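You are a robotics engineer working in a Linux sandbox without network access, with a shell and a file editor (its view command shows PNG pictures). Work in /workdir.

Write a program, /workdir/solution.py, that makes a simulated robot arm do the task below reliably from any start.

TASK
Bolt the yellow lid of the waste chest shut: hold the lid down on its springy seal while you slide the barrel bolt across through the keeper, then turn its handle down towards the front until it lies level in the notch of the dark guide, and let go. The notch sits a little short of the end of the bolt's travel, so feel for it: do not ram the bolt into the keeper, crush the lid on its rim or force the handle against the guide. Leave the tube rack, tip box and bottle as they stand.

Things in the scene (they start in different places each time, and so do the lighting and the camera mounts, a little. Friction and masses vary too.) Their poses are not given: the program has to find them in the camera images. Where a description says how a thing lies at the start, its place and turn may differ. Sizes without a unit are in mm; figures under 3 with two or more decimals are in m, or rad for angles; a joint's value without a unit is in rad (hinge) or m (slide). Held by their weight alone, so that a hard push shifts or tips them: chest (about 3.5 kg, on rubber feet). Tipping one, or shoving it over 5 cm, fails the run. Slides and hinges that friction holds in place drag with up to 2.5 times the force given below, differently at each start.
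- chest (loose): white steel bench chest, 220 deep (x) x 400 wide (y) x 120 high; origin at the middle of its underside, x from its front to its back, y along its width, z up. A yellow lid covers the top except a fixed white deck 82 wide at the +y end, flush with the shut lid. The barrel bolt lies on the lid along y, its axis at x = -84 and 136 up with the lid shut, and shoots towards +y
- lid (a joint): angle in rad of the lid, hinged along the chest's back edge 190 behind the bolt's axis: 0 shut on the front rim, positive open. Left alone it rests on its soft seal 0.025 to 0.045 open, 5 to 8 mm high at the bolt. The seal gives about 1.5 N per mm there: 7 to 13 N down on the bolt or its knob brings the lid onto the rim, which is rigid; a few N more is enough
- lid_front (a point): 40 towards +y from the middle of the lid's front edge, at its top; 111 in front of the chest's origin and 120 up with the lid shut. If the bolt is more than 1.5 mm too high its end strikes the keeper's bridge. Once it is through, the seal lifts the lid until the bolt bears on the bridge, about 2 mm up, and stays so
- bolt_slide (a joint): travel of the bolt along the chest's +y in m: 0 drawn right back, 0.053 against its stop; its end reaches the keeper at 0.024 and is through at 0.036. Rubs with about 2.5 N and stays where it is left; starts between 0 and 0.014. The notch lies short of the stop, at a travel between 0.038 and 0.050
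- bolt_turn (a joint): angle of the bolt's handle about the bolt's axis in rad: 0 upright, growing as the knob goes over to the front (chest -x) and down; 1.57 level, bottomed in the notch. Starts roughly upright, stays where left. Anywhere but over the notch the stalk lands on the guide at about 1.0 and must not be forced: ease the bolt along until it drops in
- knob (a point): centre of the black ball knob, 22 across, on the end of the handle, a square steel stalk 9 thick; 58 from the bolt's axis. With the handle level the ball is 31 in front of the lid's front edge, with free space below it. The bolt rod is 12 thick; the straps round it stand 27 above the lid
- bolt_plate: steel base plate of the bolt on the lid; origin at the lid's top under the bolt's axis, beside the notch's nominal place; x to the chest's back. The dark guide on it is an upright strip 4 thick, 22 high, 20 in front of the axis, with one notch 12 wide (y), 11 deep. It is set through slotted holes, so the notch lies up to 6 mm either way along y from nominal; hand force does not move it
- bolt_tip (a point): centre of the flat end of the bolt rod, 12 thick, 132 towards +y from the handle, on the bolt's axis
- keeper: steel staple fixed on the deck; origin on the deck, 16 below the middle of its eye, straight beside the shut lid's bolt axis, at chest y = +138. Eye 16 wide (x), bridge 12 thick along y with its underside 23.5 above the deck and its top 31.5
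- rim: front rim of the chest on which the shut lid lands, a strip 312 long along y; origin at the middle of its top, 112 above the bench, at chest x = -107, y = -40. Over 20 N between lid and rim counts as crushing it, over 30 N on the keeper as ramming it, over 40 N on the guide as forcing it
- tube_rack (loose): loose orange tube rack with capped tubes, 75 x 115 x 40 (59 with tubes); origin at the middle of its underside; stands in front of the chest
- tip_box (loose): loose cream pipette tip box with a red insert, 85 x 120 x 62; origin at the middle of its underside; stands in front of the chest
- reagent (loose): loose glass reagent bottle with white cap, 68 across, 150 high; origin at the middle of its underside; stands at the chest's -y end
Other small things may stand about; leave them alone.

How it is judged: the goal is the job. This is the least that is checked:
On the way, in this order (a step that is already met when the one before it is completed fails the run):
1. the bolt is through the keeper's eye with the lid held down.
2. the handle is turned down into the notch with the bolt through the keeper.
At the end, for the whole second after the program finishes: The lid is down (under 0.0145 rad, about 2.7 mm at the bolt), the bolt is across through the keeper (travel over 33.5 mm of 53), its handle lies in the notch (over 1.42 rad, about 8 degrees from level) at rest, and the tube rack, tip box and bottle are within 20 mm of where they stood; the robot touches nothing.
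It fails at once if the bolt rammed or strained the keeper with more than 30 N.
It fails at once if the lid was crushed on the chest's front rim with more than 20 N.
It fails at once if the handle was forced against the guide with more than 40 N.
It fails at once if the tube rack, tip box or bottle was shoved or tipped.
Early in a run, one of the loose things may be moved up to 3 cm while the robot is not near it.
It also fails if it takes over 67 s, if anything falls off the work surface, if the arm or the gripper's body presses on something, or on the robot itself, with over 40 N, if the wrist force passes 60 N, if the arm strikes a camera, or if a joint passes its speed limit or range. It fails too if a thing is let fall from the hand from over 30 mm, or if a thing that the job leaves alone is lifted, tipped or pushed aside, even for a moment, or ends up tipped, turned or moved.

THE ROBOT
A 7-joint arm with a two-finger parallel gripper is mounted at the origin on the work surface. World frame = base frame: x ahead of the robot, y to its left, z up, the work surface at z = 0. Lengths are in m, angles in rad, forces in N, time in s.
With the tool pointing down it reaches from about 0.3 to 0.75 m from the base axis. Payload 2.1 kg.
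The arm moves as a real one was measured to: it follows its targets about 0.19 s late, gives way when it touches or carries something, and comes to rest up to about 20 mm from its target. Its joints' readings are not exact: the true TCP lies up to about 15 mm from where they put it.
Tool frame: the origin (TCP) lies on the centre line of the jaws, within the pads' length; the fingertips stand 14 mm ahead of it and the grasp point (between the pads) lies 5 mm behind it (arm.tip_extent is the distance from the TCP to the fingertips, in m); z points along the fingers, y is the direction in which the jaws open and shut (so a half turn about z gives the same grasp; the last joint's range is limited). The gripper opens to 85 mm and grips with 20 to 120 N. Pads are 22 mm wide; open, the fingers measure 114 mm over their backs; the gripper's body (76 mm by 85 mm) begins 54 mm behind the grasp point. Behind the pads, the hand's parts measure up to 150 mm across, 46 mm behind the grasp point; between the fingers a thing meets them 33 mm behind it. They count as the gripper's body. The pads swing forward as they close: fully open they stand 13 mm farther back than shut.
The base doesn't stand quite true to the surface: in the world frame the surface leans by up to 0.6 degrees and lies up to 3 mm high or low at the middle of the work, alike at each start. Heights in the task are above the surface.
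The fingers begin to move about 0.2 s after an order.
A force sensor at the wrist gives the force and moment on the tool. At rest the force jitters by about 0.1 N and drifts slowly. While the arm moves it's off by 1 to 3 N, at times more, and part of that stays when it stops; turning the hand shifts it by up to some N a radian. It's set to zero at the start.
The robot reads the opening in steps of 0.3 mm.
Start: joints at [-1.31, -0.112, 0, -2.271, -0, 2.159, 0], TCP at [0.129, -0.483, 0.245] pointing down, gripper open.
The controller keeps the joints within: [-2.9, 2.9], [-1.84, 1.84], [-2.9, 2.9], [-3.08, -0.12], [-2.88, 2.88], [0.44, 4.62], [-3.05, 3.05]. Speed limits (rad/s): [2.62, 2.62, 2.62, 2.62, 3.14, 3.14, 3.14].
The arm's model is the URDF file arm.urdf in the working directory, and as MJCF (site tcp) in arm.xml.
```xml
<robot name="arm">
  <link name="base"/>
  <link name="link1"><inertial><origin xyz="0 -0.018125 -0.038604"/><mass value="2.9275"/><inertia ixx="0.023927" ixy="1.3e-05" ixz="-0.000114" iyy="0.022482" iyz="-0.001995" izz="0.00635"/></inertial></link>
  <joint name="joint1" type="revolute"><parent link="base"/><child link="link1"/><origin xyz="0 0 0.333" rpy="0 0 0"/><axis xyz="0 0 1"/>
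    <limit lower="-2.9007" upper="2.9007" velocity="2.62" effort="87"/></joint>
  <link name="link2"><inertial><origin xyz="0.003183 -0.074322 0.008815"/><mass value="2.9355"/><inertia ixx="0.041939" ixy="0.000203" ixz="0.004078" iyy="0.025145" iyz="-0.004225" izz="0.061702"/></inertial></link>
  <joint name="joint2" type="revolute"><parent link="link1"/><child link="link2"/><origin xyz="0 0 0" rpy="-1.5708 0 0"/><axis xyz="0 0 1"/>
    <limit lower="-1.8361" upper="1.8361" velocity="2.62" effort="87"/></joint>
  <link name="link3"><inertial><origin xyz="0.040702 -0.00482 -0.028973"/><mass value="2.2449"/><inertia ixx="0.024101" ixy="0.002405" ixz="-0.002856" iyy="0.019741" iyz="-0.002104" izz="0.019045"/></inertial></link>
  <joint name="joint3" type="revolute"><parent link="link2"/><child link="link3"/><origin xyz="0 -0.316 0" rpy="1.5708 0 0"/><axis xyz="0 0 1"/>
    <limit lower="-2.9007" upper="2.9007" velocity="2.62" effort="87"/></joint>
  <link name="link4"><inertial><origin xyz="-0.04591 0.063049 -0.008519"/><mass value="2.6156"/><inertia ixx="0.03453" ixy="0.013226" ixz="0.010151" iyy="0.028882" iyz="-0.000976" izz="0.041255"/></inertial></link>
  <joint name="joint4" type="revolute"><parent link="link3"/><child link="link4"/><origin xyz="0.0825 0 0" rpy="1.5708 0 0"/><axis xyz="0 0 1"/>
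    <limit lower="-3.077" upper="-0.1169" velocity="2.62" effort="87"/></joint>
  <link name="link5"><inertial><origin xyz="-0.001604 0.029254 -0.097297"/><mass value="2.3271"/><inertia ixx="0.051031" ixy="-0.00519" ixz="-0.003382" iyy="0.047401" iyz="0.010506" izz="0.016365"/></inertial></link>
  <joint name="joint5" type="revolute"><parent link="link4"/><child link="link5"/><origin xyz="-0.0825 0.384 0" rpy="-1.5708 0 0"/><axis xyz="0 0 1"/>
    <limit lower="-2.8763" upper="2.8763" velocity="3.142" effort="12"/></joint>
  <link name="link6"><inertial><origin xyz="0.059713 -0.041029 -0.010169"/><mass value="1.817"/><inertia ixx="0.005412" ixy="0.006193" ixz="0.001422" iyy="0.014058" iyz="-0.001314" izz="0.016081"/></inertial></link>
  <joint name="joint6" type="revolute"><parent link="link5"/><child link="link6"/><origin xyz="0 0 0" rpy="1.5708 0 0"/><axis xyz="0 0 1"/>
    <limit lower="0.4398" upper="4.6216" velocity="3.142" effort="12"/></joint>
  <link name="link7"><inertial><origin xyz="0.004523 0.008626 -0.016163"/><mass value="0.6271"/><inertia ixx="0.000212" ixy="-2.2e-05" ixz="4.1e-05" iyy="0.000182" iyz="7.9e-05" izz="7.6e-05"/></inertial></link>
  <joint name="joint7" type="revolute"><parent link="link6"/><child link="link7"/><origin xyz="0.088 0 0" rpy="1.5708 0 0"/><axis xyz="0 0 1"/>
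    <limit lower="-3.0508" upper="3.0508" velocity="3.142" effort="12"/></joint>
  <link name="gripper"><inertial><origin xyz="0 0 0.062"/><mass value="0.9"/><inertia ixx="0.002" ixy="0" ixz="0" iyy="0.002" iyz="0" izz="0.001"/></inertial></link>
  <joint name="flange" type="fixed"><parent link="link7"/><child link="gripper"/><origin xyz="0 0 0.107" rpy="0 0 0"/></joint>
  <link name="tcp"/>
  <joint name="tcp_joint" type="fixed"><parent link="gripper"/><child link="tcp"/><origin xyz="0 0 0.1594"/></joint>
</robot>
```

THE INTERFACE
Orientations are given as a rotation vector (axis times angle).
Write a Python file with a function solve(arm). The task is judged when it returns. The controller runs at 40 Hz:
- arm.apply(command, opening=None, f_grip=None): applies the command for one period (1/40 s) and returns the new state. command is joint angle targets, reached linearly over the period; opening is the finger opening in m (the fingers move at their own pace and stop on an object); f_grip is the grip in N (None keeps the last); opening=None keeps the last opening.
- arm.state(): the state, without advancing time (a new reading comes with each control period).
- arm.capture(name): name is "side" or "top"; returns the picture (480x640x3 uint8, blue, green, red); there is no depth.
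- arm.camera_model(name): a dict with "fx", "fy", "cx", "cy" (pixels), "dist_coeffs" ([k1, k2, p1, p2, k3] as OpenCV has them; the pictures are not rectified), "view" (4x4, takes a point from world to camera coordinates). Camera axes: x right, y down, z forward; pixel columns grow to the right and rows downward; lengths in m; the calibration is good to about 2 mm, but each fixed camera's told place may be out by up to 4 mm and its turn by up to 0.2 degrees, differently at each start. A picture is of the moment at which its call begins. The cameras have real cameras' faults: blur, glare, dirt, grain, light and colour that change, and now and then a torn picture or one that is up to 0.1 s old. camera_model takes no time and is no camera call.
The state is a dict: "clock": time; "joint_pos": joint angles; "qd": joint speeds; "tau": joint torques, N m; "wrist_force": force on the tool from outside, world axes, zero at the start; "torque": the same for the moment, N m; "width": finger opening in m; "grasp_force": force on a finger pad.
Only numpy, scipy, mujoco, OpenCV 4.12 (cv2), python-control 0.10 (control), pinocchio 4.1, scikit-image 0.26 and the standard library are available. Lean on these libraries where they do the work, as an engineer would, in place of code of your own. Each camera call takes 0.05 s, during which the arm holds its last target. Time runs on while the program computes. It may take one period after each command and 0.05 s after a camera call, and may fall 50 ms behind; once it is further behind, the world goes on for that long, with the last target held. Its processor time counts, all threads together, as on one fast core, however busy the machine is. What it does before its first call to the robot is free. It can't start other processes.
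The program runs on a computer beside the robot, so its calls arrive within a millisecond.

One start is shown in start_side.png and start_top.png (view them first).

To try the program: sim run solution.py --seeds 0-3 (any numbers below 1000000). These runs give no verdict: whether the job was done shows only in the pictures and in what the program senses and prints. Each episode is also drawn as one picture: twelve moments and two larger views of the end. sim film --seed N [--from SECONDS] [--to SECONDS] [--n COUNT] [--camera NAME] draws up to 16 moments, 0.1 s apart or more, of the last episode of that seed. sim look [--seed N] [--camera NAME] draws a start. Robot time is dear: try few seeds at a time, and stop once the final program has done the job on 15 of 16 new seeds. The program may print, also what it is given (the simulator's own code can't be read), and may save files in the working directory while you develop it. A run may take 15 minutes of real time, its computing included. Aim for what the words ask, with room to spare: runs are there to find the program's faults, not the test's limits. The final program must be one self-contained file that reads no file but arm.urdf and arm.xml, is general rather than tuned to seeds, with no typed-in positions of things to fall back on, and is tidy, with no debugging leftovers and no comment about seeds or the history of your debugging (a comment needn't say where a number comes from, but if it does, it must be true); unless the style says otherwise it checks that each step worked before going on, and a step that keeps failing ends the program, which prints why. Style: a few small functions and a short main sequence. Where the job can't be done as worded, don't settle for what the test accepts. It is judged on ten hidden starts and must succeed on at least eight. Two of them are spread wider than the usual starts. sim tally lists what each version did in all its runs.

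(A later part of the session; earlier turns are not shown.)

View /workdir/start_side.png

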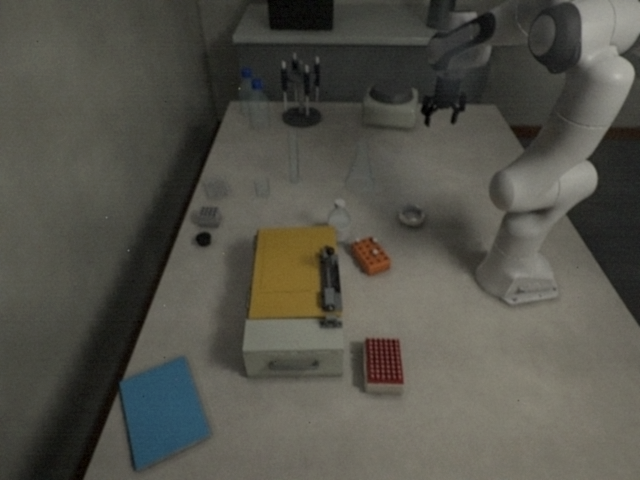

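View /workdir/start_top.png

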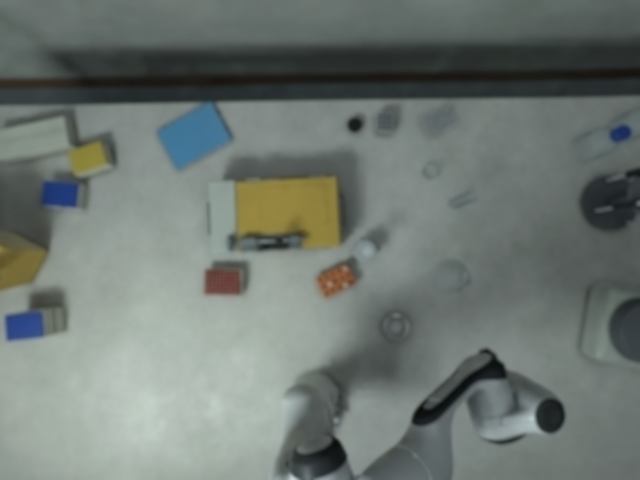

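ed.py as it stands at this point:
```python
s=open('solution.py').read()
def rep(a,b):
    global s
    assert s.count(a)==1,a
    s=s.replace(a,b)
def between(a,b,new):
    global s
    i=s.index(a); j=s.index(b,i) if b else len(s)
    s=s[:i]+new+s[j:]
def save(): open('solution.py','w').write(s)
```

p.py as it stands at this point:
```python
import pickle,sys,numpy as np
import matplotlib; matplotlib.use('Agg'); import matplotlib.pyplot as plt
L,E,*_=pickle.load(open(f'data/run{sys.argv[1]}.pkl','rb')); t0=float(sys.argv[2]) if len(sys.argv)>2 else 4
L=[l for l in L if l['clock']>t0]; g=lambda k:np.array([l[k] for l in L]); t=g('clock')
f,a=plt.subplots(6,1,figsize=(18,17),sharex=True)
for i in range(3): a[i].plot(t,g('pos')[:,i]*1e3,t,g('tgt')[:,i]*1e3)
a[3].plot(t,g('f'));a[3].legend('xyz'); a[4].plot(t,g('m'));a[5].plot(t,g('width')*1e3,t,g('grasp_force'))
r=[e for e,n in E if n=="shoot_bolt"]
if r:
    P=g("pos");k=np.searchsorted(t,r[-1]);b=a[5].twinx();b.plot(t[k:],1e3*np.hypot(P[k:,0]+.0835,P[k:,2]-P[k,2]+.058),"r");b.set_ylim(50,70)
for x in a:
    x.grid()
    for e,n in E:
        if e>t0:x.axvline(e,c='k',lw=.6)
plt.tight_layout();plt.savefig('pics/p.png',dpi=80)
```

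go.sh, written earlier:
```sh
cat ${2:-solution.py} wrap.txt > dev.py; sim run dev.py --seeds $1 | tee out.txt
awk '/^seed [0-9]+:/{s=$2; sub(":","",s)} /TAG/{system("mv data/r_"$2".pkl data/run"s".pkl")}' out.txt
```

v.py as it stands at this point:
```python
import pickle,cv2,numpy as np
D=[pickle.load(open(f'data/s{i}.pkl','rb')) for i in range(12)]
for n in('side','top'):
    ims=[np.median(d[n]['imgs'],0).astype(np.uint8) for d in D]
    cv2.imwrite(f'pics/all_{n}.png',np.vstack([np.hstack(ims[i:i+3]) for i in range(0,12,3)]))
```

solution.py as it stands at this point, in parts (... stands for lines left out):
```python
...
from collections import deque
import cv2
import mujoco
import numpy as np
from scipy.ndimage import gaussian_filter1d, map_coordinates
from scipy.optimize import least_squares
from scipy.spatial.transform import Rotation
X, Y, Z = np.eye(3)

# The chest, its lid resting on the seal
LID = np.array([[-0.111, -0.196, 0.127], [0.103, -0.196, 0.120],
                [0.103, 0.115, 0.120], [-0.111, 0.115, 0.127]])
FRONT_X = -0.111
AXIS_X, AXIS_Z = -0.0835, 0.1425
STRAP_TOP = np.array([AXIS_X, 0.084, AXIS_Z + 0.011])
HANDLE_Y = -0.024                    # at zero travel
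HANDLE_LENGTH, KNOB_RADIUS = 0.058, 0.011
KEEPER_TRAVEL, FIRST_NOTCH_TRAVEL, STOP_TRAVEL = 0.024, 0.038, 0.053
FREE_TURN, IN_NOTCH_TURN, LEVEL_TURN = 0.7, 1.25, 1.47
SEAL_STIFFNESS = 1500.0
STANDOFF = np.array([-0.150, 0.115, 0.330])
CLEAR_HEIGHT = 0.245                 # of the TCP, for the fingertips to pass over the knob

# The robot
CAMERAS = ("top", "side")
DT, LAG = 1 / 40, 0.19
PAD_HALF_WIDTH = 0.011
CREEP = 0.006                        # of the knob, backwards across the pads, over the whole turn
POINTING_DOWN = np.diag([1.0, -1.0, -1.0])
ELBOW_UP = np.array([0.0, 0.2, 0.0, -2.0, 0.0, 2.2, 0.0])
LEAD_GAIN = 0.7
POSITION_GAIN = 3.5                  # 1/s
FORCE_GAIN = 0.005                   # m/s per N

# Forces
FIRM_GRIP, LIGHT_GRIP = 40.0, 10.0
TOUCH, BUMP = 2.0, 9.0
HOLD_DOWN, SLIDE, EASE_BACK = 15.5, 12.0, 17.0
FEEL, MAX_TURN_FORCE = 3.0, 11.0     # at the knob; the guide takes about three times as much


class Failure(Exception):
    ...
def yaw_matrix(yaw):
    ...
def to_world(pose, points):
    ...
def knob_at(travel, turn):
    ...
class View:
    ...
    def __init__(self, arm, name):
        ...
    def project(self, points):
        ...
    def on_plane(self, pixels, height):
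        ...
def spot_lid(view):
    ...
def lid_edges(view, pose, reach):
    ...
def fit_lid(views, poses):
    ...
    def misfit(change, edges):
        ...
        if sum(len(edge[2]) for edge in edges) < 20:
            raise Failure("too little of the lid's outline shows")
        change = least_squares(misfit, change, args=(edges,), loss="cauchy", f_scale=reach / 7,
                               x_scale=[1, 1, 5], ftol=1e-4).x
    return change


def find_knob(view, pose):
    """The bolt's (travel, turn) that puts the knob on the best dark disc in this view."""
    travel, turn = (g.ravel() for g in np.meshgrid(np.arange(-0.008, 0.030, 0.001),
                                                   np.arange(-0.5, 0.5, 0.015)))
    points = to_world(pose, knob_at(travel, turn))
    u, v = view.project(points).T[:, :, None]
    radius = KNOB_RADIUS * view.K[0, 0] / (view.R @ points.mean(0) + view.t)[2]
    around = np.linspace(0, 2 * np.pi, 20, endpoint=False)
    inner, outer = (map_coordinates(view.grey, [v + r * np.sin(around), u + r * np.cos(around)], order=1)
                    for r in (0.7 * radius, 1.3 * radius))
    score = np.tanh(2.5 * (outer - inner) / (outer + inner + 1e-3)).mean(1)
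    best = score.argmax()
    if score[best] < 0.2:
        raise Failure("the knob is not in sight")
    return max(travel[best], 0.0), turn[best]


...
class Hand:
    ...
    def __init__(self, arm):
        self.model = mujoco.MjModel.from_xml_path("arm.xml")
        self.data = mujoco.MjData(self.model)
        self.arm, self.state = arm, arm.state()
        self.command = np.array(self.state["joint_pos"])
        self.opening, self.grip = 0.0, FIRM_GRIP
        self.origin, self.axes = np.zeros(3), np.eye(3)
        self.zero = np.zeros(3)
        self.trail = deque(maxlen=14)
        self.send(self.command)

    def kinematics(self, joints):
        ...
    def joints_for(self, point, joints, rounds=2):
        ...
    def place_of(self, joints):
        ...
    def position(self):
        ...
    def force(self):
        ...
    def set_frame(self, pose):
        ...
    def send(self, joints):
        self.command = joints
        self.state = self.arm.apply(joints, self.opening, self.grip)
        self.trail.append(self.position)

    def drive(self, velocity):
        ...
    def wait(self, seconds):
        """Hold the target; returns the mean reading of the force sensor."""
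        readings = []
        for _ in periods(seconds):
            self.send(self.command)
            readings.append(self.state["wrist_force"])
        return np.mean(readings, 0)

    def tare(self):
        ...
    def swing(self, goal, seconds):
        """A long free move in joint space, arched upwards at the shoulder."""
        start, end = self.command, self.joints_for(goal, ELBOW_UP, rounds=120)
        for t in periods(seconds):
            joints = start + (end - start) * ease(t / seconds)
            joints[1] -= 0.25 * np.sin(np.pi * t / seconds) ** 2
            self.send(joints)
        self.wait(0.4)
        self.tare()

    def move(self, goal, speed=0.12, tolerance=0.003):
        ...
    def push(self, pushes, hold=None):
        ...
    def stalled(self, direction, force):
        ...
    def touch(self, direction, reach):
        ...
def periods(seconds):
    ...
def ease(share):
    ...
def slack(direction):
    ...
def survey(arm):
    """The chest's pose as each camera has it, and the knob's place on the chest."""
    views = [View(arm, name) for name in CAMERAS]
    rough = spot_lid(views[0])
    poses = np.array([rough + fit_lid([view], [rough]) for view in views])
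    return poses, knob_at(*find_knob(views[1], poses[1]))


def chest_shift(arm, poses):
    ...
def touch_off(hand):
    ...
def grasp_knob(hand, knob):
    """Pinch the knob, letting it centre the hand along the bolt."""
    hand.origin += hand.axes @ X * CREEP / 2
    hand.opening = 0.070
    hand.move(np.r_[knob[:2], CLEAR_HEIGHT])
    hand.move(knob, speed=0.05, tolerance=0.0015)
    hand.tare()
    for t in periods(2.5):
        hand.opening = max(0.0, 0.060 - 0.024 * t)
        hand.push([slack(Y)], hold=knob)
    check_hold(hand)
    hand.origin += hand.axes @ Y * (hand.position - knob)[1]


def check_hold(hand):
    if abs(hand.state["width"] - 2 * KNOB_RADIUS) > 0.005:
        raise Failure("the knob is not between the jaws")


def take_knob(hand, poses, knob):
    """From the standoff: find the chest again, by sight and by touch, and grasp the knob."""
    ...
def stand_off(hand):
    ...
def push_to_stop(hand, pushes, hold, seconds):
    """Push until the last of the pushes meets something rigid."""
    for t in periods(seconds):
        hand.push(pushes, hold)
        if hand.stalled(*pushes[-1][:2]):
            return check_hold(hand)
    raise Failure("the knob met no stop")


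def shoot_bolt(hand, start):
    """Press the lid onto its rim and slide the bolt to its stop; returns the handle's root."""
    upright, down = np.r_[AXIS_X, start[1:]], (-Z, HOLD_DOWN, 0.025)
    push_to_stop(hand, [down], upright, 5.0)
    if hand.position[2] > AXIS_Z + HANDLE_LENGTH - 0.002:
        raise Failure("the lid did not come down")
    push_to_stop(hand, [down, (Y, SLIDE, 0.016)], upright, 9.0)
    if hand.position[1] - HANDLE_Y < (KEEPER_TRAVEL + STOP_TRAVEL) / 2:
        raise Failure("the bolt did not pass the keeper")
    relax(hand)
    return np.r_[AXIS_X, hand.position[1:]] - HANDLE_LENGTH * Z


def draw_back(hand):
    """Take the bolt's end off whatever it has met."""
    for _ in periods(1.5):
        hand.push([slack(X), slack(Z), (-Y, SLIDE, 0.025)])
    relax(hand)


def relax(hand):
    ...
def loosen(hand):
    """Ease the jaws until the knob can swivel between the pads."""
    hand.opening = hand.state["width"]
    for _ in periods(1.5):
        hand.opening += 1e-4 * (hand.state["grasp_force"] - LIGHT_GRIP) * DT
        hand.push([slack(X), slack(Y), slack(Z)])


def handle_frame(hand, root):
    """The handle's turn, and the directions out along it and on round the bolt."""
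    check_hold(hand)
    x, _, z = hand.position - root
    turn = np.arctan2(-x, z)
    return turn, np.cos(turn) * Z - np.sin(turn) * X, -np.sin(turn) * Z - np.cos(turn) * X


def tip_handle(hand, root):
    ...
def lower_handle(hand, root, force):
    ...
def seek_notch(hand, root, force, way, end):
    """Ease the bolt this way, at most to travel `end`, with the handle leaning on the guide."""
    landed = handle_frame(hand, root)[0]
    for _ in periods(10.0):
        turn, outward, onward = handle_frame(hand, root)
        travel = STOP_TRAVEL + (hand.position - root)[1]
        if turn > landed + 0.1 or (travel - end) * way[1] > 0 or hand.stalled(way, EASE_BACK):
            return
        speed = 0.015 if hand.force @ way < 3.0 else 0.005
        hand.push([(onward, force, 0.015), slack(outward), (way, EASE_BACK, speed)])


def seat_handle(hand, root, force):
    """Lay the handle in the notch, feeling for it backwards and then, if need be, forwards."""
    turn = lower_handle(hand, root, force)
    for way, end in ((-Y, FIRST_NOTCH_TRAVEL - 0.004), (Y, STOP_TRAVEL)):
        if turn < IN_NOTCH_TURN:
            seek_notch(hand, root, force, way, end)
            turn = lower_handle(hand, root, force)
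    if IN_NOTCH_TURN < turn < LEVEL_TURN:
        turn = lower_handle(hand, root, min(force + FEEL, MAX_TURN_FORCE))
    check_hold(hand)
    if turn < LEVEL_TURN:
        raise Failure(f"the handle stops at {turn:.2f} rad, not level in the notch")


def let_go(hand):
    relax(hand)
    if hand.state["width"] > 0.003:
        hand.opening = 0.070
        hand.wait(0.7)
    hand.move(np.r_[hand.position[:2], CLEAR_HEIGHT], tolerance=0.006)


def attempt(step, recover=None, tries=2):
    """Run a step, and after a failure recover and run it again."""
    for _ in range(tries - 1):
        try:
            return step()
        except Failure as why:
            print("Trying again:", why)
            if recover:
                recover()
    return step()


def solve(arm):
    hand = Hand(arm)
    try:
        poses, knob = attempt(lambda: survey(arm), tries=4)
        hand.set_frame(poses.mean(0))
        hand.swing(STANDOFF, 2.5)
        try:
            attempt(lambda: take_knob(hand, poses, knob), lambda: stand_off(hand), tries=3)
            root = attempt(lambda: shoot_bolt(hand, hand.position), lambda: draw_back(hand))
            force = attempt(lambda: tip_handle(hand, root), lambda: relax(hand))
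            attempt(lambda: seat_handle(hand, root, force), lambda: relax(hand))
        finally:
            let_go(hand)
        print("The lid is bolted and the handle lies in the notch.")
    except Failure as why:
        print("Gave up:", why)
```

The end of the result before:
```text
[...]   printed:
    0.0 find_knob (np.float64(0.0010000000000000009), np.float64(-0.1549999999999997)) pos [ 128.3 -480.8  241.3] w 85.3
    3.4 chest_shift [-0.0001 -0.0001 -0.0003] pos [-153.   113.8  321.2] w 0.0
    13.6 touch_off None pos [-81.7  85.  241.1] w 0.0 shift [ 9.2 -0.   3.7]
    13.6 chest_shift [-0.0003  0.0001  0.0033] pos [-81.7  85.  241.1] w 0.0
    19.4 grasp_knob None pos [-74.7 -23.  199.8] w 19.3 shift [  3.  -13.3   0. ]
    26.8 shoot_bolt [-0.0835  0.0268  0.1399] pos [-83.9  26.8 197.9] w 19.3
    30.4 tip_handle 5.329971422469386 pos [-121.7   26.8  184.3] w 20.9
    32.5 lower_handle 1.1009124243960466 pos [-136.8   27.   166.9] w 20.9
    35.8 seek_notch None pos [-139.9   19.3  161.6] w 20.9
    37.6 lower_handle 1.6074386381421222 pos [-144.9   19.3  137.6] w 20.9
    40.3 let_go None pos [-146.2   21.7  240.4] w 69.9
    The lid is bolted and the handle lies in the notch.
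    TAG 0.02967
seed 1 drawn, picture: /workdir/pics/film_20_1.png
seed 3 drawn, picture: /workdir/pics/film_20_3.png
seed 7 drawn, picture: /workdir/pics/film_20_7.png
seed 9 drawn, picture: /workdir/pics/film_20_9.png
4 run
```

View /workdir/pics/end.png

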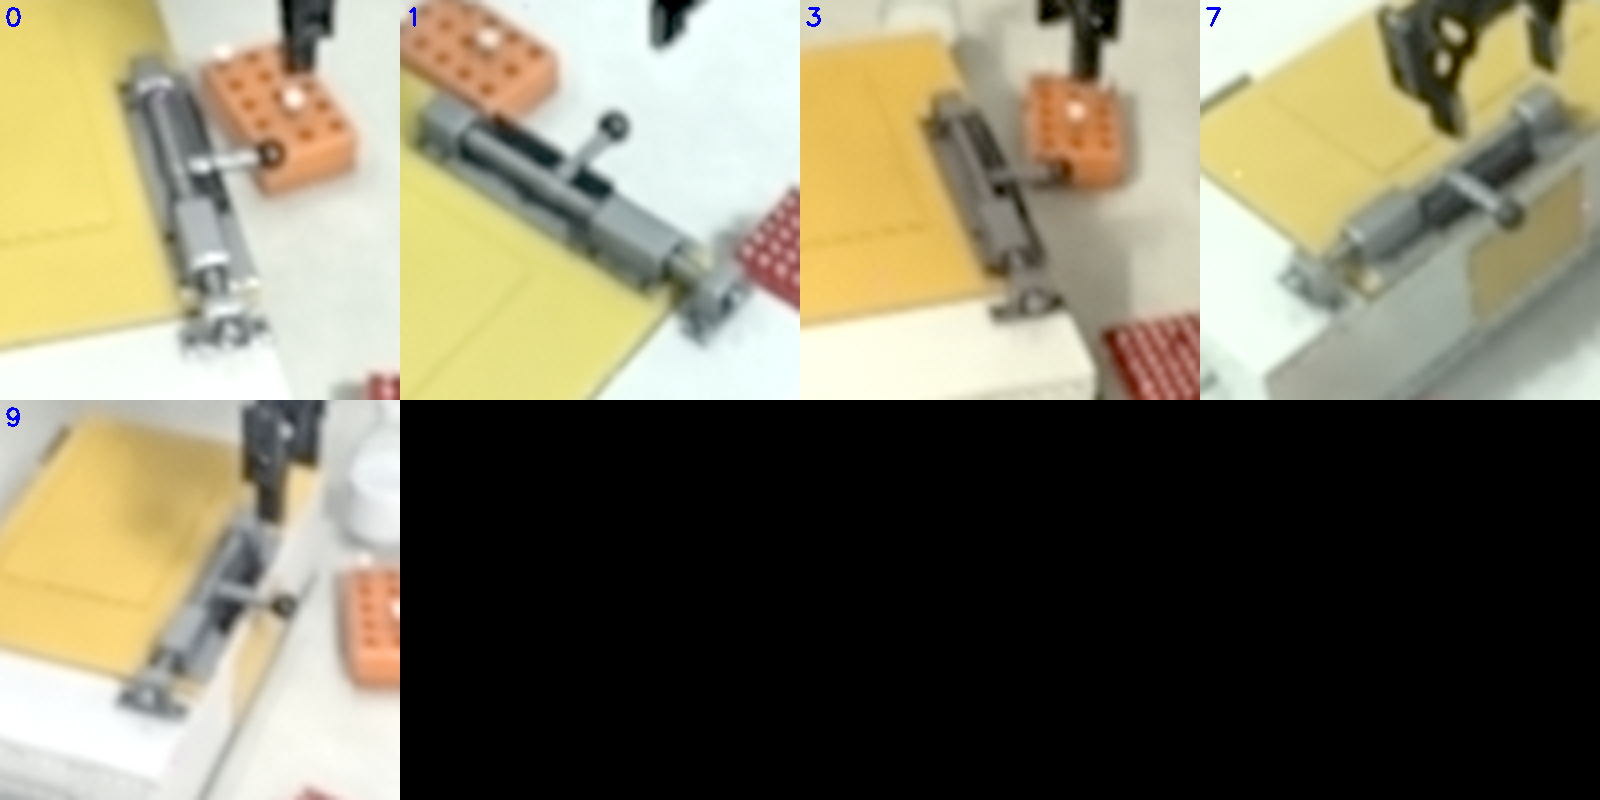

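```bash
cd /workdir; cat > e4.py <<'E'
from ed import *
rep('AXIS_X, 0.084,','AXIS_X, 0.079,')
rep('0.7, 1.25, 1.47','0.7, 1.25, 1.52')
rep('self.opening, self.grip = 0.0, FIRM_GRIP','self.opening = 0.0')
rep('self.opening, self.grip)','self.opening, FIRM_GRIP)')
rep('1e-4 * (hand.state','GRIP_GAIN * (hand.state')
rep('# m/s per N\n','# m/s per N\nGRIP_GAIN = 1e-4                     # m/s per N\n')
between('def find_knob','    points = to_world(pose, knob_at','''def find_knob(view, pose, travels, turns):
    """Of these travels and turns, the pair that puts the knob on the best dark disc in the view."""
    travel, turn = (grid.ravel() for grid in np.meshgrid(travels, turns))
''')
rep('''    return poses, knob_at(*find_knob(views[1], poses[1]))
''','''    if np.any(np.abs(poses[0] - poses[1]) > [0.025, 0.03, 0.06]):
        raise Failure("the cameras disagree about the chest")
    travels, turns = np.arange(-0.008, 0.026, 0.001), np.arange(-0.5, 0.5, 0.015)
    return poses, knob_at(*find_knob(views[1], poses[1], travels, turns))
''')
rep('for t in periods(seconds):\n        hand.push(pushes, hold)','for _ in periods(seconds):\n        hand.push(pushes, hold)\n        check_hold(hand)')
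rep('return check_hold(hand)','return')
rep('def shoot_bolt(hand, start)','def shoot_bolt(hand)')
rep('AXIS_X, start[1:]','AXIS_X, hand.position[1:]')
rep('shoot_bolt(hand, hand.position)','shoot_bolt(hand)')
rep('''    for _ in periods(1.5):
        hand.push([slack(X), slack(Z), (-Y''','''    for _ in periods(2.0):
        hand.push([slack(X), slack(Z), (-Y''')
rep('def attempt(','''def confirm(arm, poses, travel):
    """Check by sight that the handle has stayed down."""
    view = View(arm, CAMERAS[1])
    pose = poses[1] + fit_lid([view], poses[1:])
    turn = find_knob(view, pose, [travel], np.arange(0.8, 1.8, 0.015))[1]
    if turn < IN_NOTCH_TURN:
        raise Failure("the handle is not seen lying in the notch")


def attempt(''')
rep('''lambda: relax(hand))
        finally:
            let_go(hand)
''','''lambda: relax(hand))
            travel = bolt_travel(hand, root)
        finally:
            let_go(hand)
        attempt(lambda: confirm(arm, poses, travel))
''')
rep('travel = STOP_TRAVEL + (hand.position - root)[1]','travel = bolt_travel(hand, root)')
rep('def handle_frame','''def bolt_travel(hand, root):
    return STOP_TRAVEL + (hand.position - root)[1]


def handle_frame''')
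rep('''    check_hold(hand)
    if turn < LEVEL''','''    if turn < LEVEL''')
save()
E
python3 e4.py
cat > off.py <<'E'
from solution import *
import pickle,itertools,time
np.set_printoptions(precision=3,suppress=True)
class A:
    def __init__(s,d): s.d=d; s.i={n:itertools.cycle(d[n]['imgs']) for n in CAMERAS}
    def camera_model(s,n): return s.d[n]['model']
    def capture(s,n): return next(s.i[n])
rng=np.random.default_rng(0)
for i in range(12):
    poses,k=survey(A(pickle.load(open(f'data/s{i}.pkl','rb'))))
    if i not in(0,1,3,7,9): continue
    a=A(pickle.load(open(f'data/run{i}.pkl','rb'))[2]); c0=chest_shift(a,poses); E=[]
    for th in np.linspace(0,6.28,24):
        p=np.r_[.032*np.cos(th),.032*np.sin(th),rng.uniform(-.15,.15)]
        E.append(np.abs(chest_shift(a,poses+p)+p-c0))
    V=View(a,'side')
    print(i,'chest moved over run (mm,mm,deg)',c0*[1e3,1e3,57],'worst refind',np.max(E,0)*[1e3,1e3,57],find_knob(V,poses[1],[.045],np.arange(.8,1.8,.015)))
E
python3 off.py
```

```text
0 chest moved over run (mm,mm,deg) [ 0.158  0.639 -0.187] worst refind [0.089 0.024 0.04 ] (np.float64(0.045), np.float64(1.5650000000000008))
1 chest moved over run (mm,mm,deg) [-0.401  1.102 -0.187] worst refind [0.044 0.04  0.017] (np.float64(0.045), np.float64(1.5650000000000008))
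3 chest moved over run (mm,mm,deg) [ 0.356  1.004 -0.295] worst refind [0.137 0.055 0.066] (np.float64(0.045), np.float64(1.6400000000000008))
7 chest moved over run (mm,mm,deg) [ 0.074 -0.642 -0.297] worst refind [0.093 0.072 0.041] (np.float64(0.045), np.float64(0.9950000000000002))
9 chest moved over run (mm,mm,deg) [ 0.21   0.391 -0.063] worst refind [0.059 0.077 0.056] (np.float64(0.045), np.float64(1.5800000000000007))
```

```bash
cd /workdir; sed 's/    return max(travel\[best\], 0.0), turn\[best\]/    return np.array([travel[best], turn[best], score[best]])/; s/score\[best\] < 0.2/False/' solution.py > tmpsol.py
cat > off2.py <<'E'
exec(open('off.py').read().split('rng=')[0])
import tmpsol
for i in (0,1,3,7,9):
    a0=A(pickle.load(open(f'data/s{i}.pkl','rb'))); poses,k=survey(a0)
    V=View(A(pickle.load(open(f'data/run{i}.pkl','rb'))[2]),'side'); p=poses[1]+fit_lid([V],poses[1:]); tr=np.arange(.034,.054,.001)
    print(i,'all',tmpsol.find_knob(V,p,tr,np.arange(.8,1.8,.015)),'level',tmpsol.find_knob(V,p,tr,np.arange(1.4,1.7,.015)),'guide',tmpsol.find_knob(V,p,tr,np.arange(.8,1.2,.015)),'start pic',tmpsol.find_knob(View(a0,'side'),p,tr,np.arange(1.4,1.7,.015)))
E
python3 off2.py
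```

```text
0 all [0.043 1.565 0.672] level [0.043 1.565 0.681] guide [0.053 1.19  0.168] start pic [0.034 1.445 0.033]
1 all [0.041 1.58  0.713] level [0.041 1.58  0.722] guide [0.049 1.19  0.124] start pic [0.048 1.415 0.017]
3 all [0.053 1.475 0.581] level [0.053 1.475 0.583] guide [0.053 1.19  0.045] start pic [0.038 1.7   0.303]
7 all [0.038 1.655 0.556] level [0.038 1.655 0.56 ] guide [0.038 1.025 0.539] start pic [ 0.05  1.7  -0.08]
9 all [0.043 1.595 0.657] level [0.043 1.595 0.661] guide [0.053 0.8   0.292] start pic [0.053 1.7   0.056]
```

```bash
cd /workdir; cat > e5.py <<'E'
from ed import *
rep('def find_knob(view, pose, travels, turns)','def find_knob(view, pose, travels, turns, contrast=0.2)')
rep('''score[best] < 0.2:
        raise Failure("the knob is not in sight")''','''score[best] < contrast:
        raise Failure(f"no knob seen between {turns[0]:.1f} and {turns[-1]:.1f} rad of turn")''')
between('    turn = find_knob(view, pose, [travel]','\n\ndef attempt','''    travels, turns = travel + np.arange(-0.008, 0.008, 0.001), np.arange(1.45, 1.7, 0.015)
    find_knob(view, pose, travels, turns, contrast=0.35)
''')
save()
E
python3 e5.py
(cat solution.py; cat <<'E'
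_n1=[0,0]; _sb=shoot_bolt; _sn=seek_notch
def shoot_bolt(h):
    global HOLD_DOWN
    HOLD_DOWN=15.5 if _n1[0] else 6.0; _n1[0]+=1
    return _sb(h)
def seek_notch(h,root,force,way,end):
    _n1[1]+=1
    return _sn(h,root,force if _n1[1]>1 else -0.5,way,end)
E
) > f1.py; sh go.sh 2 f1.py
(cat solution.py; cat <<'E'
_n1=[0]; _gk=grasp_knob
def grasp_knob(h,k):
    _n1[0]+=1
    return _gk(h,k+(0.028*X if _n1[0]==1 else 0))
E
) > f2.py; sh go.sh 4 f2.py; python3 p.py 2 18
```

View /workdir/pics/p.png

```text
seed 2: ran (49.8 s)
  peaks (forces smoothed over 0.04 s; joint_speed as a share of its limit): {'wrist_N': 12.7, 'joint_speed': 0.35}
  printed:
    0.0 find_knob (np.float64(0.011), np.float64(-0.07999999999999963)) pos [ 128.3 -480.8  241.3] w 85.3
    3.4 chest_shift [-0.0001 -0.0004  0.0005] pos [-151.9  111.6  321.4] w 0.0
    13.2 touch_off None pos [-81.8  78.8 241.2] w 0.0 shift [ 6.  -0.   2.8]
    13.2 chest_shift [ 0.     -0.     -0.0003] pos [-81.8  78.8 241.2] w 0.0
    19.5 grasp_knob None pos [-76.9 -13.  200. ] w 19.3 shift [ 3.  -6.7  0. ]
    26.0 shoot_bolt [-0.0835  0.0274  0.1389] pos [-82.7  27.4 196.9] w 19.3
    29.6 tip_handle 5.035687144077204 pos [-122.1   27.7  184.1] w 20.9
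    31.7 lower_handle 1.1013010605683455 pos [-137.7   28.   166.4] w 20.9
    37.7 seek_notch None pos [-136.4    8.3  168.5] w 20.9
    39.1 lower_handle 1.0956616710059621 pos [-137.5    8.2  166.7] w 20.9
    43.3 seek_notch None pos [-140.7   20.7  160.9] w 20.9
    45.4 lower_handle 1.6040473351871871 pos [-145.6   21.2  136.9] w 20.9
    48.0 let_go None pos [-146.5   20.4  239.9] w 69.9
    48.0 find_knob (np.float64(0.0438674583501924), np.float64(1.6149999999999989)) pos [-146.5   20.4  239.9] w 69.9
    48.0 confirm None pos [-146.5   20.4  239.9] w 69.9
    The lid is bolted and the handle lies in the notch.
    TAG 0.05868
seed 2 drawn, picture: /workdir/pics/film_21_2.png
1 run
seed 4: ran (61.05 s)
  peaks (forces smoothed over 0.04 s; joint_speed as a share of its limit): {'wrist_N': 19.53, 'joint_speed': 0.34}
  printed:
    0.0 find_knob (np.float64(0.010000000000000002), np.float64(-0.19999999999999973)) pos [ 128.3 -480.8  241.3] w 85.3
    3.4 chest_shift [ 0.0005 -0.0004 -0.0002] pos [-152.1  111.9  321.3] w 0.0
    13.5 touch_off None pos [-82.6  80.4 241.2] w 0.0 shift [10.4 -0.   2.6]
    13.5 chest_shift [-0.0001  0.0002  0.0013] pos [-82.6  80.4 241.2] w 0.0
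    19.2 grasp_knob FAIL the knob is not between the jaws pos [-44.1 -13.5 199.2] w 5.0 shift [ 3. -0.  0.]
    Trying again: the knob is not between the jaws
    20.7 let_go None pos [-41.3 -12.5 241.6] w 0.0
    22.6 chest_shift [ 0.0003 -0.0005 -0.0001] pos [-148.8  110.6  327.7] w 0.0
    32.8 touch_off None pos [-82.3  79.8 241.2] w 0.0 shift [10.5  0.   2.6]
    32.8 chest_shift [-0.0001  0.0003  0.0031] pos [-82.3  79.8 241.2] w 0.0
    38.4 grasp_knob None pos [-70.8 -14.  198.7] w 19.3 shift [ 3.  -3.8  0. ]
    45.2 shoot_bolt [-0.0835  0.0264  0.1386] pos [-83.   26.4 196.6] w 19.3
    48.8 tip_handle 5.091213966915506 pos [-122.3   26.5  184.6] w 20.9
    51.3 lower_handle 1.144105019075972 pos [-139.9   26.7  164.3] w 20.9
    54.8 seek_notch None pos [-142.9   20.5  158.6] w 20.9
    56.6 lower_handle 1.6099353289050615 pos [-147.2   21.3  136.1] w 20.9
    59.3 let_go None pos [-147.8   20.7  239.8] w 69.9
    59.3 find_knob (np.float64(0.040930102805823175), np.float64(1.6449999999999987)) pos [-147.8   20.7  239.8] w 69.9
    59.3 confirm None pos [-147.8   20.7  239.8] w 69.9
    The lid is bolted and the handle lies in the notch.
    TAG 0.03623
seed 4 drawn, picture: /workdir/pics/film_22_4.png
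1 run
```

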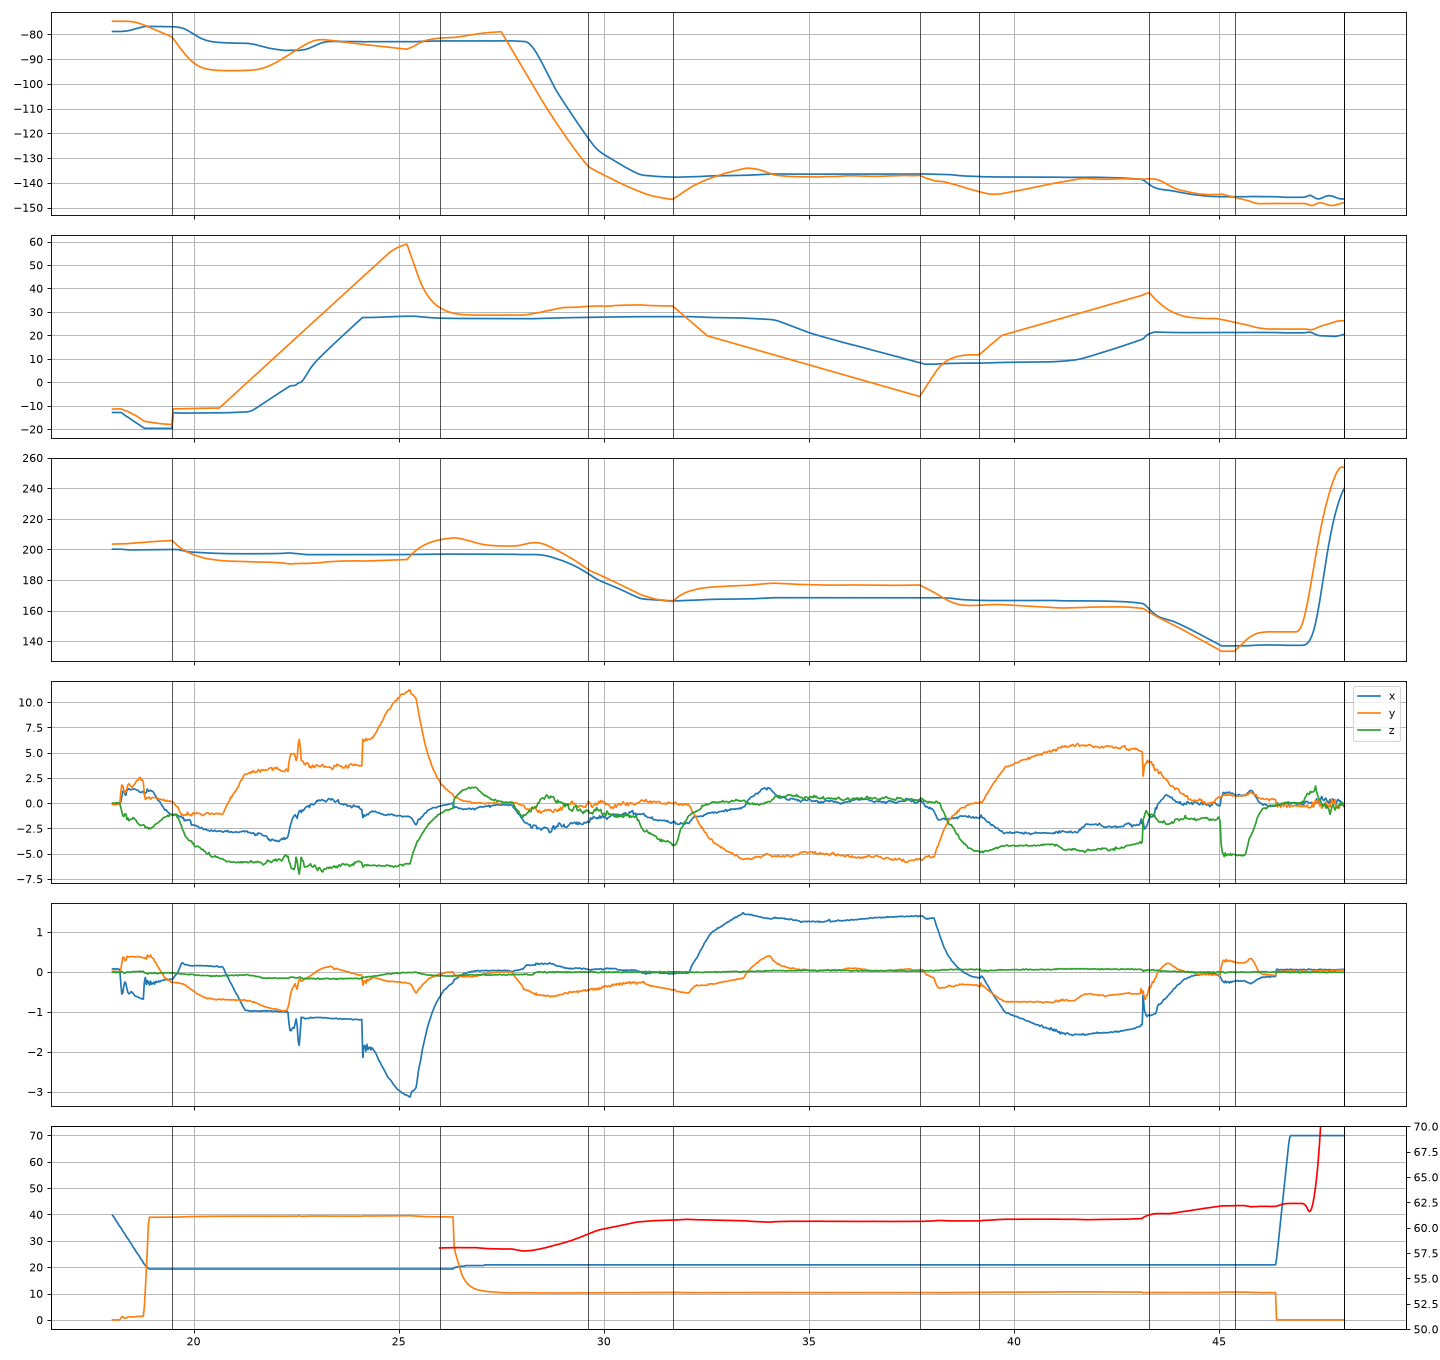

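```bash
cd /workdir; cat > e6.py <<'E'
from ed import *
rep('AXIS_Z + HANDLE_LENGTH - 0.002','AXIS_Z + HANDLE_LENGTH - 0.001')
rep('''not level in the notch")
''','''not level in the notch")
    return turn
''')
rep('            attempt(lambda: seat_handle','            turn = attempt(lambda: seat_handle')
rep('print("The lid is bolted and the handle lies in the notch.")','print(f"Bolted: travel {1000 * travel:.0f} mm, handle in the notch at {turn:.2f} rad.")')
save()
E
python3 e6.py; sed -n '1,52p;275,500p' solution.py; sim run solution.py --seeds 100-107
```

```text
"""Bolt the lid of the waste chest shut.

The cameras find the lid and the knob, two light touches tie the arm's readings to the
chest, and the bolt is then worked by feel, its knob pinched so that it can swivel
between the pads. Positions are in the chest's frame unless said otherwise (m, rad, N, s).
"""
from collections import deque

import cv2
import mujoco
import numpy as np
from scipy.ndimage import gaussian_filter1d, map_coordinates
from scipy.optimize import least_squares
from scipy.spatial.transform import Rotation

X, Y, Z = np.eye(3)

# The chest, its lid resting on the seal
LID = np.array([[-0.111, -0.196, 0.127], [0.103, -0.196, 0.120],
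                [0.103, 0.115, 0.120], [-0.111, 0.115, 0.127]])
FRONT_X = -0.111
AXIS_X, AXIS_Z = -0.0835, 0.1425
STRAP_TOP = np.array([AXIS_X, 0.079, AXIS_Z + 0.011])
HANDLE_Y = -0.024                    # at zero travel
HANDLE_LENGTH, KNOB_RADIUS = 0.058, 0.011
KEEPER_TRAVEL, FIRST_NOTCH_TRAVEL, STOP_TRAVEL = 0.024, 0.038, 0.053
FREE_TURN, IN_NOTCH_TURN, LEVEL_TURN = 0.7, 1.25, 1.52
SEAL_STIFFNESS = 1500.0
STANDOFF = np.array([-0.150, 0.115, 0.330])
CLEAR_HEIGHT = 0.245                 # of the TCP, for the fingertips to pass over the knob

# The robot
CAMERAS = ("top", "side")
DT, LAG = 1 / 40, 0.19
PAD_HALF_WIDTH = 0.011
CREEP = 0.006                        # of the knob, backwards across the pads, over the whole turn
POINTING_DOWN = np.diag([1.0, -1.0, -1.0])
ELBOW_UP = np.array([0.0, 0.2, 0.0, -2.0, 0.0, 2.2, 0.0])
LEAD_GAIN = 0.7
POSITION_GAIN = 3.5                  # 1/s
FORCE_GAIN = 0.005                   # m/s per N
GRIP_GAIN = 1e-4                     # m/s per N

# Forces
FIRM_GRIP, LIGHT_GRIP = 40.0, 10.0
TOUCH, BUMP = 2.0, 9.0
HOLD_DOWN, SLIDE, EASE_BACK = 15.5, 12.0, 17.0
FEEL, MAX_TURN_FORCE = 3.0, 11.0     # at the knob; the guide takes about three times as much


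class Failure(Exception):
    """A step did not do what it should."""
        self.tare()
        start = self.position
        for _ in periods(6.0):
            self.push([(direction, BUMP, 0.016)], hold=start)
            if self.force @ direction > TOUCH:
                return self.position
            if (self.position - start) @ direction > reach:
                break
        raise Failure("felt nothing where the chest should be")


def periods(seconds):
    return DT * np.arange(1, round(seconds / DT) + 1)


def ease(share):
    return (1 - np.cos(np.pi * min(share, 1.0))) / 2


def slack(direction):
    """A push that just gives way."""
    return direction, 0.0, 0.05


# ---------------------------------------------------------------- the job

def survey(arm):
    """The chest's pose as each camera has it, and the knob's place on the chest."""
    views = [View(arm, name) for name in CAMERAS]
    rough = spot_lid(views[0])
    poses = np.array([rough + fit_lid([view], [rough]) for view in views])
    if np.any(np.abs(poses[0] - poses[1]) > [0.025, 0.03, 0.06]):
        raise Failure("the cameras disagree about the chest")
    travels, turns = np.arange(-0.008, 0.026, 0.001), np.arange(-0.5, 0.5, 0.015)
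    return poses, knob_at(*find_knob(views[1], poses[1], travels, turns))


def chest_shift(arm, poses):
    """How far the chest has moved from these poses."""
    return fit_lid([View(arm, name) for name in CAMERAS], poses)


def touch_off(hand):
    """Correct the hand's frame by touching the chest's front and the top of the bolt's strap."""
    tip = hand.arm.tip_extent
    beside, above = np.r_[STANDOFF[:2], 0.120], STRAP_TOP + (tip + 0.022) * Z
    hand.move(beside, speed=0.16)
    error = hand.touch(X, 0.055)[0] + PAD_HALF_WIDTH - FRONT_X
    hand.origin += hand.axes @ X * error
    clear = FRONT_X - PAD_HALF_WIDTH - 0.012
    hand.move(np.r_[clear, beside[1:]], tolerance=0.006)
    hand.move(np.r_[clear, beside[1], above[2]], tolerance=0.006)
    hand.move(above)
    sunk = TOUCH / SEAL_STIFFNESS
    error = hand.touch(-Z, 0.045)[2] + sunk - tip - STRAP_TOP[2]
    hand.origin += Z * error
    hand.move(np.r_[above[:2], CLEAR_HEIGHT], tolerance=0.006)


def grasp_knob(hand, knob):
    """Pinch the knob, letting it centre the hand along the bolt."""
    hand.origin += hand.axes @ X * CREEP / 2
    hand.opening = 0.070
    hand.move(np.r_[knob[:2], CLEAR_HEIGHT])
    hand.move(knob, speed=0.05, tolerance=0.0015)
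    hand.tare()
    for t in periods(2.5):
        hand.opening = max(0.0, 0.060 - 0.024 * t)
        hand.push([slack(Y)], hold=knob)
    check_hold(hand)
    hand.origin += hand.axes @ Y * (hand.position - knob)[1]


def check_hold(hand):
    if abs(hand.state["width"] - 2 * KNOB_RADIUS) > 0.005:
        raise Failure("the knob is not between the jaws")


def take_knob(hand, poses, knob):
    """From the standoff: find the chest again, by sight and by touch, and grasp the knob."""
    poses = poses + chest_shift(hand.arm, poses)
    hand.set_frame(poses.mean(0))
    touch_off(hand)
    if np.any(np.abs(chest_shift(hand.arm, poses)) > [0.005, 0.005, 0.03]):
        raise Failure("the chest has moved")
    grasp_knob(hand, knob)


def stand_off(hand):
    """Back out of whatever the hand is touching and return to the standoff."""
    let_go(hand)
    hand.opening = 0.0
    hand.move(STANDOFF, tolerance=0.006)


def push_to_stop(hand, pushes, hold, seconds):
    """Push until the last of the pushes meets something rigid."""
    for _ in periods(seconds):
        hand.push(pushes, hold)
        check_hold(hand)
        if hand.stalled(*pushes[-1][:2]):
            return
    raise Failure("the knob met no stop")


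def shoot_bolt(hand):
    """Press the lid onto its rim and slide the bolt to its stop; returns the handle's root."""
    upright, down = np.r_[AXIS_X, hand.position[1:]], (-Z, HOLD_DOWN, 0.025)
    push_to_stop(hand, [down], upright, 5.0)
    if hand.position[2] > AXIS_Z + HANDLE_LENGTH - 0.001:
        raise Failure("the lid did not come down")
    push_to_stop(hand, [down, (Y, SLIDE, 0.016)], upright, 9.0)
    if hand.position[1] - HANDLE_Y < (KEEPER_TRAVEL + STOP_TRAVEL) / 2:
        raise Failure("the bolt did not pass the keeper")
    relax(hand)
    return np.r_[AXIS_X, hand.position[1:]] - HANDLE_LENGTH * Z


def draw_back(hand):
    """Take the bolt's end off whatever it has met."""
    for _ in periods(2.0):
        hand.push([slack(X), slack(Z), (-Y, SLIDE, 0.025)])
    relax(hand)


def relax(hand):
    for _ in periods(0.8):
        hand.push([slack(X), slack(Y), slack(Z)])


def loosen(hand):
    """Ease the jaws until the knob can swivel between the pads."""
    hand.opening = hand.state["width"]
    for _ in periods(1.5):
        hand.opening += GRIP_GAIN * (hand.state["grasp_force"] - LIGHT_GRIP) * DT
        hand.push([slack(X), slack(Y), slack(Z)])


def bolt_travel(hand, root):
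    return STOP_TRAVEL + (hand.position - root)[1]


def handle_frame(hand, root):
    """The handle's turn, and the directions out along it and on round the bolt."""
    check_hold(hand)
    x, _, z = hand.position - root
    turn = np.arctan2(-x, z)
    return turn, np.cos(turn) * Z - np.sin(turn) * X, -np.sin(turn) * Z - np.cos(turn) * X


def tip_handle(hand, root):
    """Turn the handle most of the way to the guide; returns a force just above its drag."""
    loosen(hand)
    drag = []
    for _ in periods(6.0):
        turn, outward, onward = handle_frame(hand, root)
        drag.append(hand.force @ onward)
        if turn > FREE_TURN:
            return min(np.median(drag[-25:]) + FEEL, MAX_TURN_FORCE)
        hand.push([(onward, MAX_TURN_FORCE, 0.028), slack(outward), slack(Y)])
    raise Failure("the handle does not turn")


def lower_handle(hand, root, force):
    """Turn the handle until it lands, on the guide or in the notch; returns its turn."""
    for _ in periods(8.0):
        turn, outward, onward = handle_frame(hand, root)
        hand.push([(onward, force, 0.015), slack(outward), slack(Y)])
        if hand.stalled(onward, force) and abs(hand.force @ Y) < TOUCH:
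            return turn
    raise Failure("the handle did not land")


def seek_notch(hand, root, force, way, end):
    """Ease the bolt this way, at most to travel `end`, with the handle leaning on the guide."""
    landed = handle_frame(hand, root)[0]
    for _ in periods(10.0):
        turn, outward, onward = handle_frame(hand, root)
        travel = bolt_travel(hand, root)
        if turn > landed + 0.1 or (travel - end) * way[1] > 0 or hand.stalled(way, EASE_BACK):
            return
        speed = 0.015 if hand.force @ way < 3.0 else 0.005
        hand.push([(onward, force, 0.015), slack(outward), (way, EASE_BACK, speed)])


def seat_handle(hand, root, force):
    """Lay the handle in the notch, feeling for it backwards and then, if need be, forwards."""
    turn = lower_handle(hand, root, force)
    for way, end in ((-Y, FIRST_NOTCH_TRAVEL - 0.004), (Y, STOP_TRAVEL)):
        if turn < IN_NOTCH_TURN:
            seek_notch(hand, root, force, way, end)
            turn = lower_handle(hand, root, force)
    if IN_NOTCH_TURN < turn < LEVEL_TURN:
        turn = lower_handle(hand, root, min(force + FEEL, MAX_TURN_FORCE))
    if turn < LEVEL_TURN:
        raise Failure(f"the handle stops at {turn:.2f} rad, not level in the notch")
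    return turn


def let_go(hand):
    relax(hand)
    if hand.state["width"] > 0.003:
        hand.opening = 0.070
        hand.wait(0.7)
    hand.move(np.r_[hand.position[:2], CLEAR_HEIGHT], tolerance=0.006)


def confirm(arm, poses, travel):
    """Check by sight that the handle has stayed down."""
    view = View(arm, CAMERAS[1])
    pose = poses[1] + fit_lid([view], poses[1:])
    travels, turns = travel + np.arange(-0.008, 0.008, 0.001), np.arange(1.45, 1.7, 0.015)
    find_knob(view, pose, travels, turns, contrast=0.35)


def attempt(step, recover=None, tries=2):
    """Run a step, and after a failure recover and run it again."""
    for _ in range(tries - 1):
        try:
            return step()
        except Failure as why:
            print("Trying again:", why)
            if recover:
                recover()
    return step()

seed 100: ran (41.95 s)
  peaks (forces smoothed over 0.04 s; joint_speed as a share of its limit): {'wrist_N': 19.39, 'joint_speed': 0.34}
  printed:
    Bolted: travel 43 mm, handle in the notch at 1.60 rad.
seed 101: ran (43.38 s)
  peaks (forces smoothed over 0.04 s; joint_speed as a share of its limit): {'wrist_N': 18.93, 'joint_speed': 0.31}
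  printed:
    Bolted: travel 42 mm, handle in the notch at 1.61 rad.
seed 102: ran (42.53 s)
  peaks (forces smoothed over 0.04 s; joint_speed as a share of its limit): {'wrist_N': 19.8, 'joint_speed': 0.33}
  printed:
    Bolted: travel 40 mm, handle in the notch at 1.60 rad.
seed 103: ran (43.9 s)
  peaks (forces smoothed over 0.04 s; joint_speed as a share of its limit): {'wrist_N': 18.89, 'joint_speed': 0.29}
  printed:
    Bolted: travel 39 mm, handle in the notch at 1.59 rad.
seed 104: ran (41.71 s, 0.06 s of it while the program computed)
  peaks (forces smoothed over 0.04 s; joint_speed as a share of its limit): {'wrist_N': 19.26, 'joint_speed': 0.35}
  printed:
    Bolted: travel 40 mm, handle in the notch at 1.60 rad.
seed 105: ran (43.63 s)
  peaks (forces smoothed over 0.04 s; joint_speed as a share of its limit): {'wrist_N': 19.39, 'joint_speed': 0.38}
  printed:
    Bolted: travel 43 mm, handle in the notch at 1.61 rad.
seed 106: ran (41.43 s)
  peaks (forces smoothed over 0.04 s; joint_speed as a share of its limit): {'wrist_N': 19.2, 'joint_speed': 0.33}
  printed:
    Bolted: travel 44 mm, handle in the notch at 1.61 rad.
seed 107: ran (43.1 s)
  peaks (forces smoothed over 0.04 s; joint_speed as a share of its limit): {'wrist_N': 19.19, 'joint_speed': 0.32}
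  printed:
    Bolted: travel 41 mm, handle in the notch at 1.60 rad.
seed 100 drawn, picture: /workdir/pics/film_30_100.png
seed 101 drawn, picture: /workdir/pics/film_30_101.png
seed 102 drawn, picture: /workdir/pics/film_30_102.png
seed 103 drawn, picture: /workdir/pics/film_30_103.png
seed 104 drawn, picture: /workdir/pics/film_30_104.png
seed 105 drawn, picture: /workdir/pics/film_30_105.png
seed 106 drawn, picture: /workdir/pics/film_30_106.png
seed 107 drawn, picture: /workdir/pics/film_30_107.png
8 run
```

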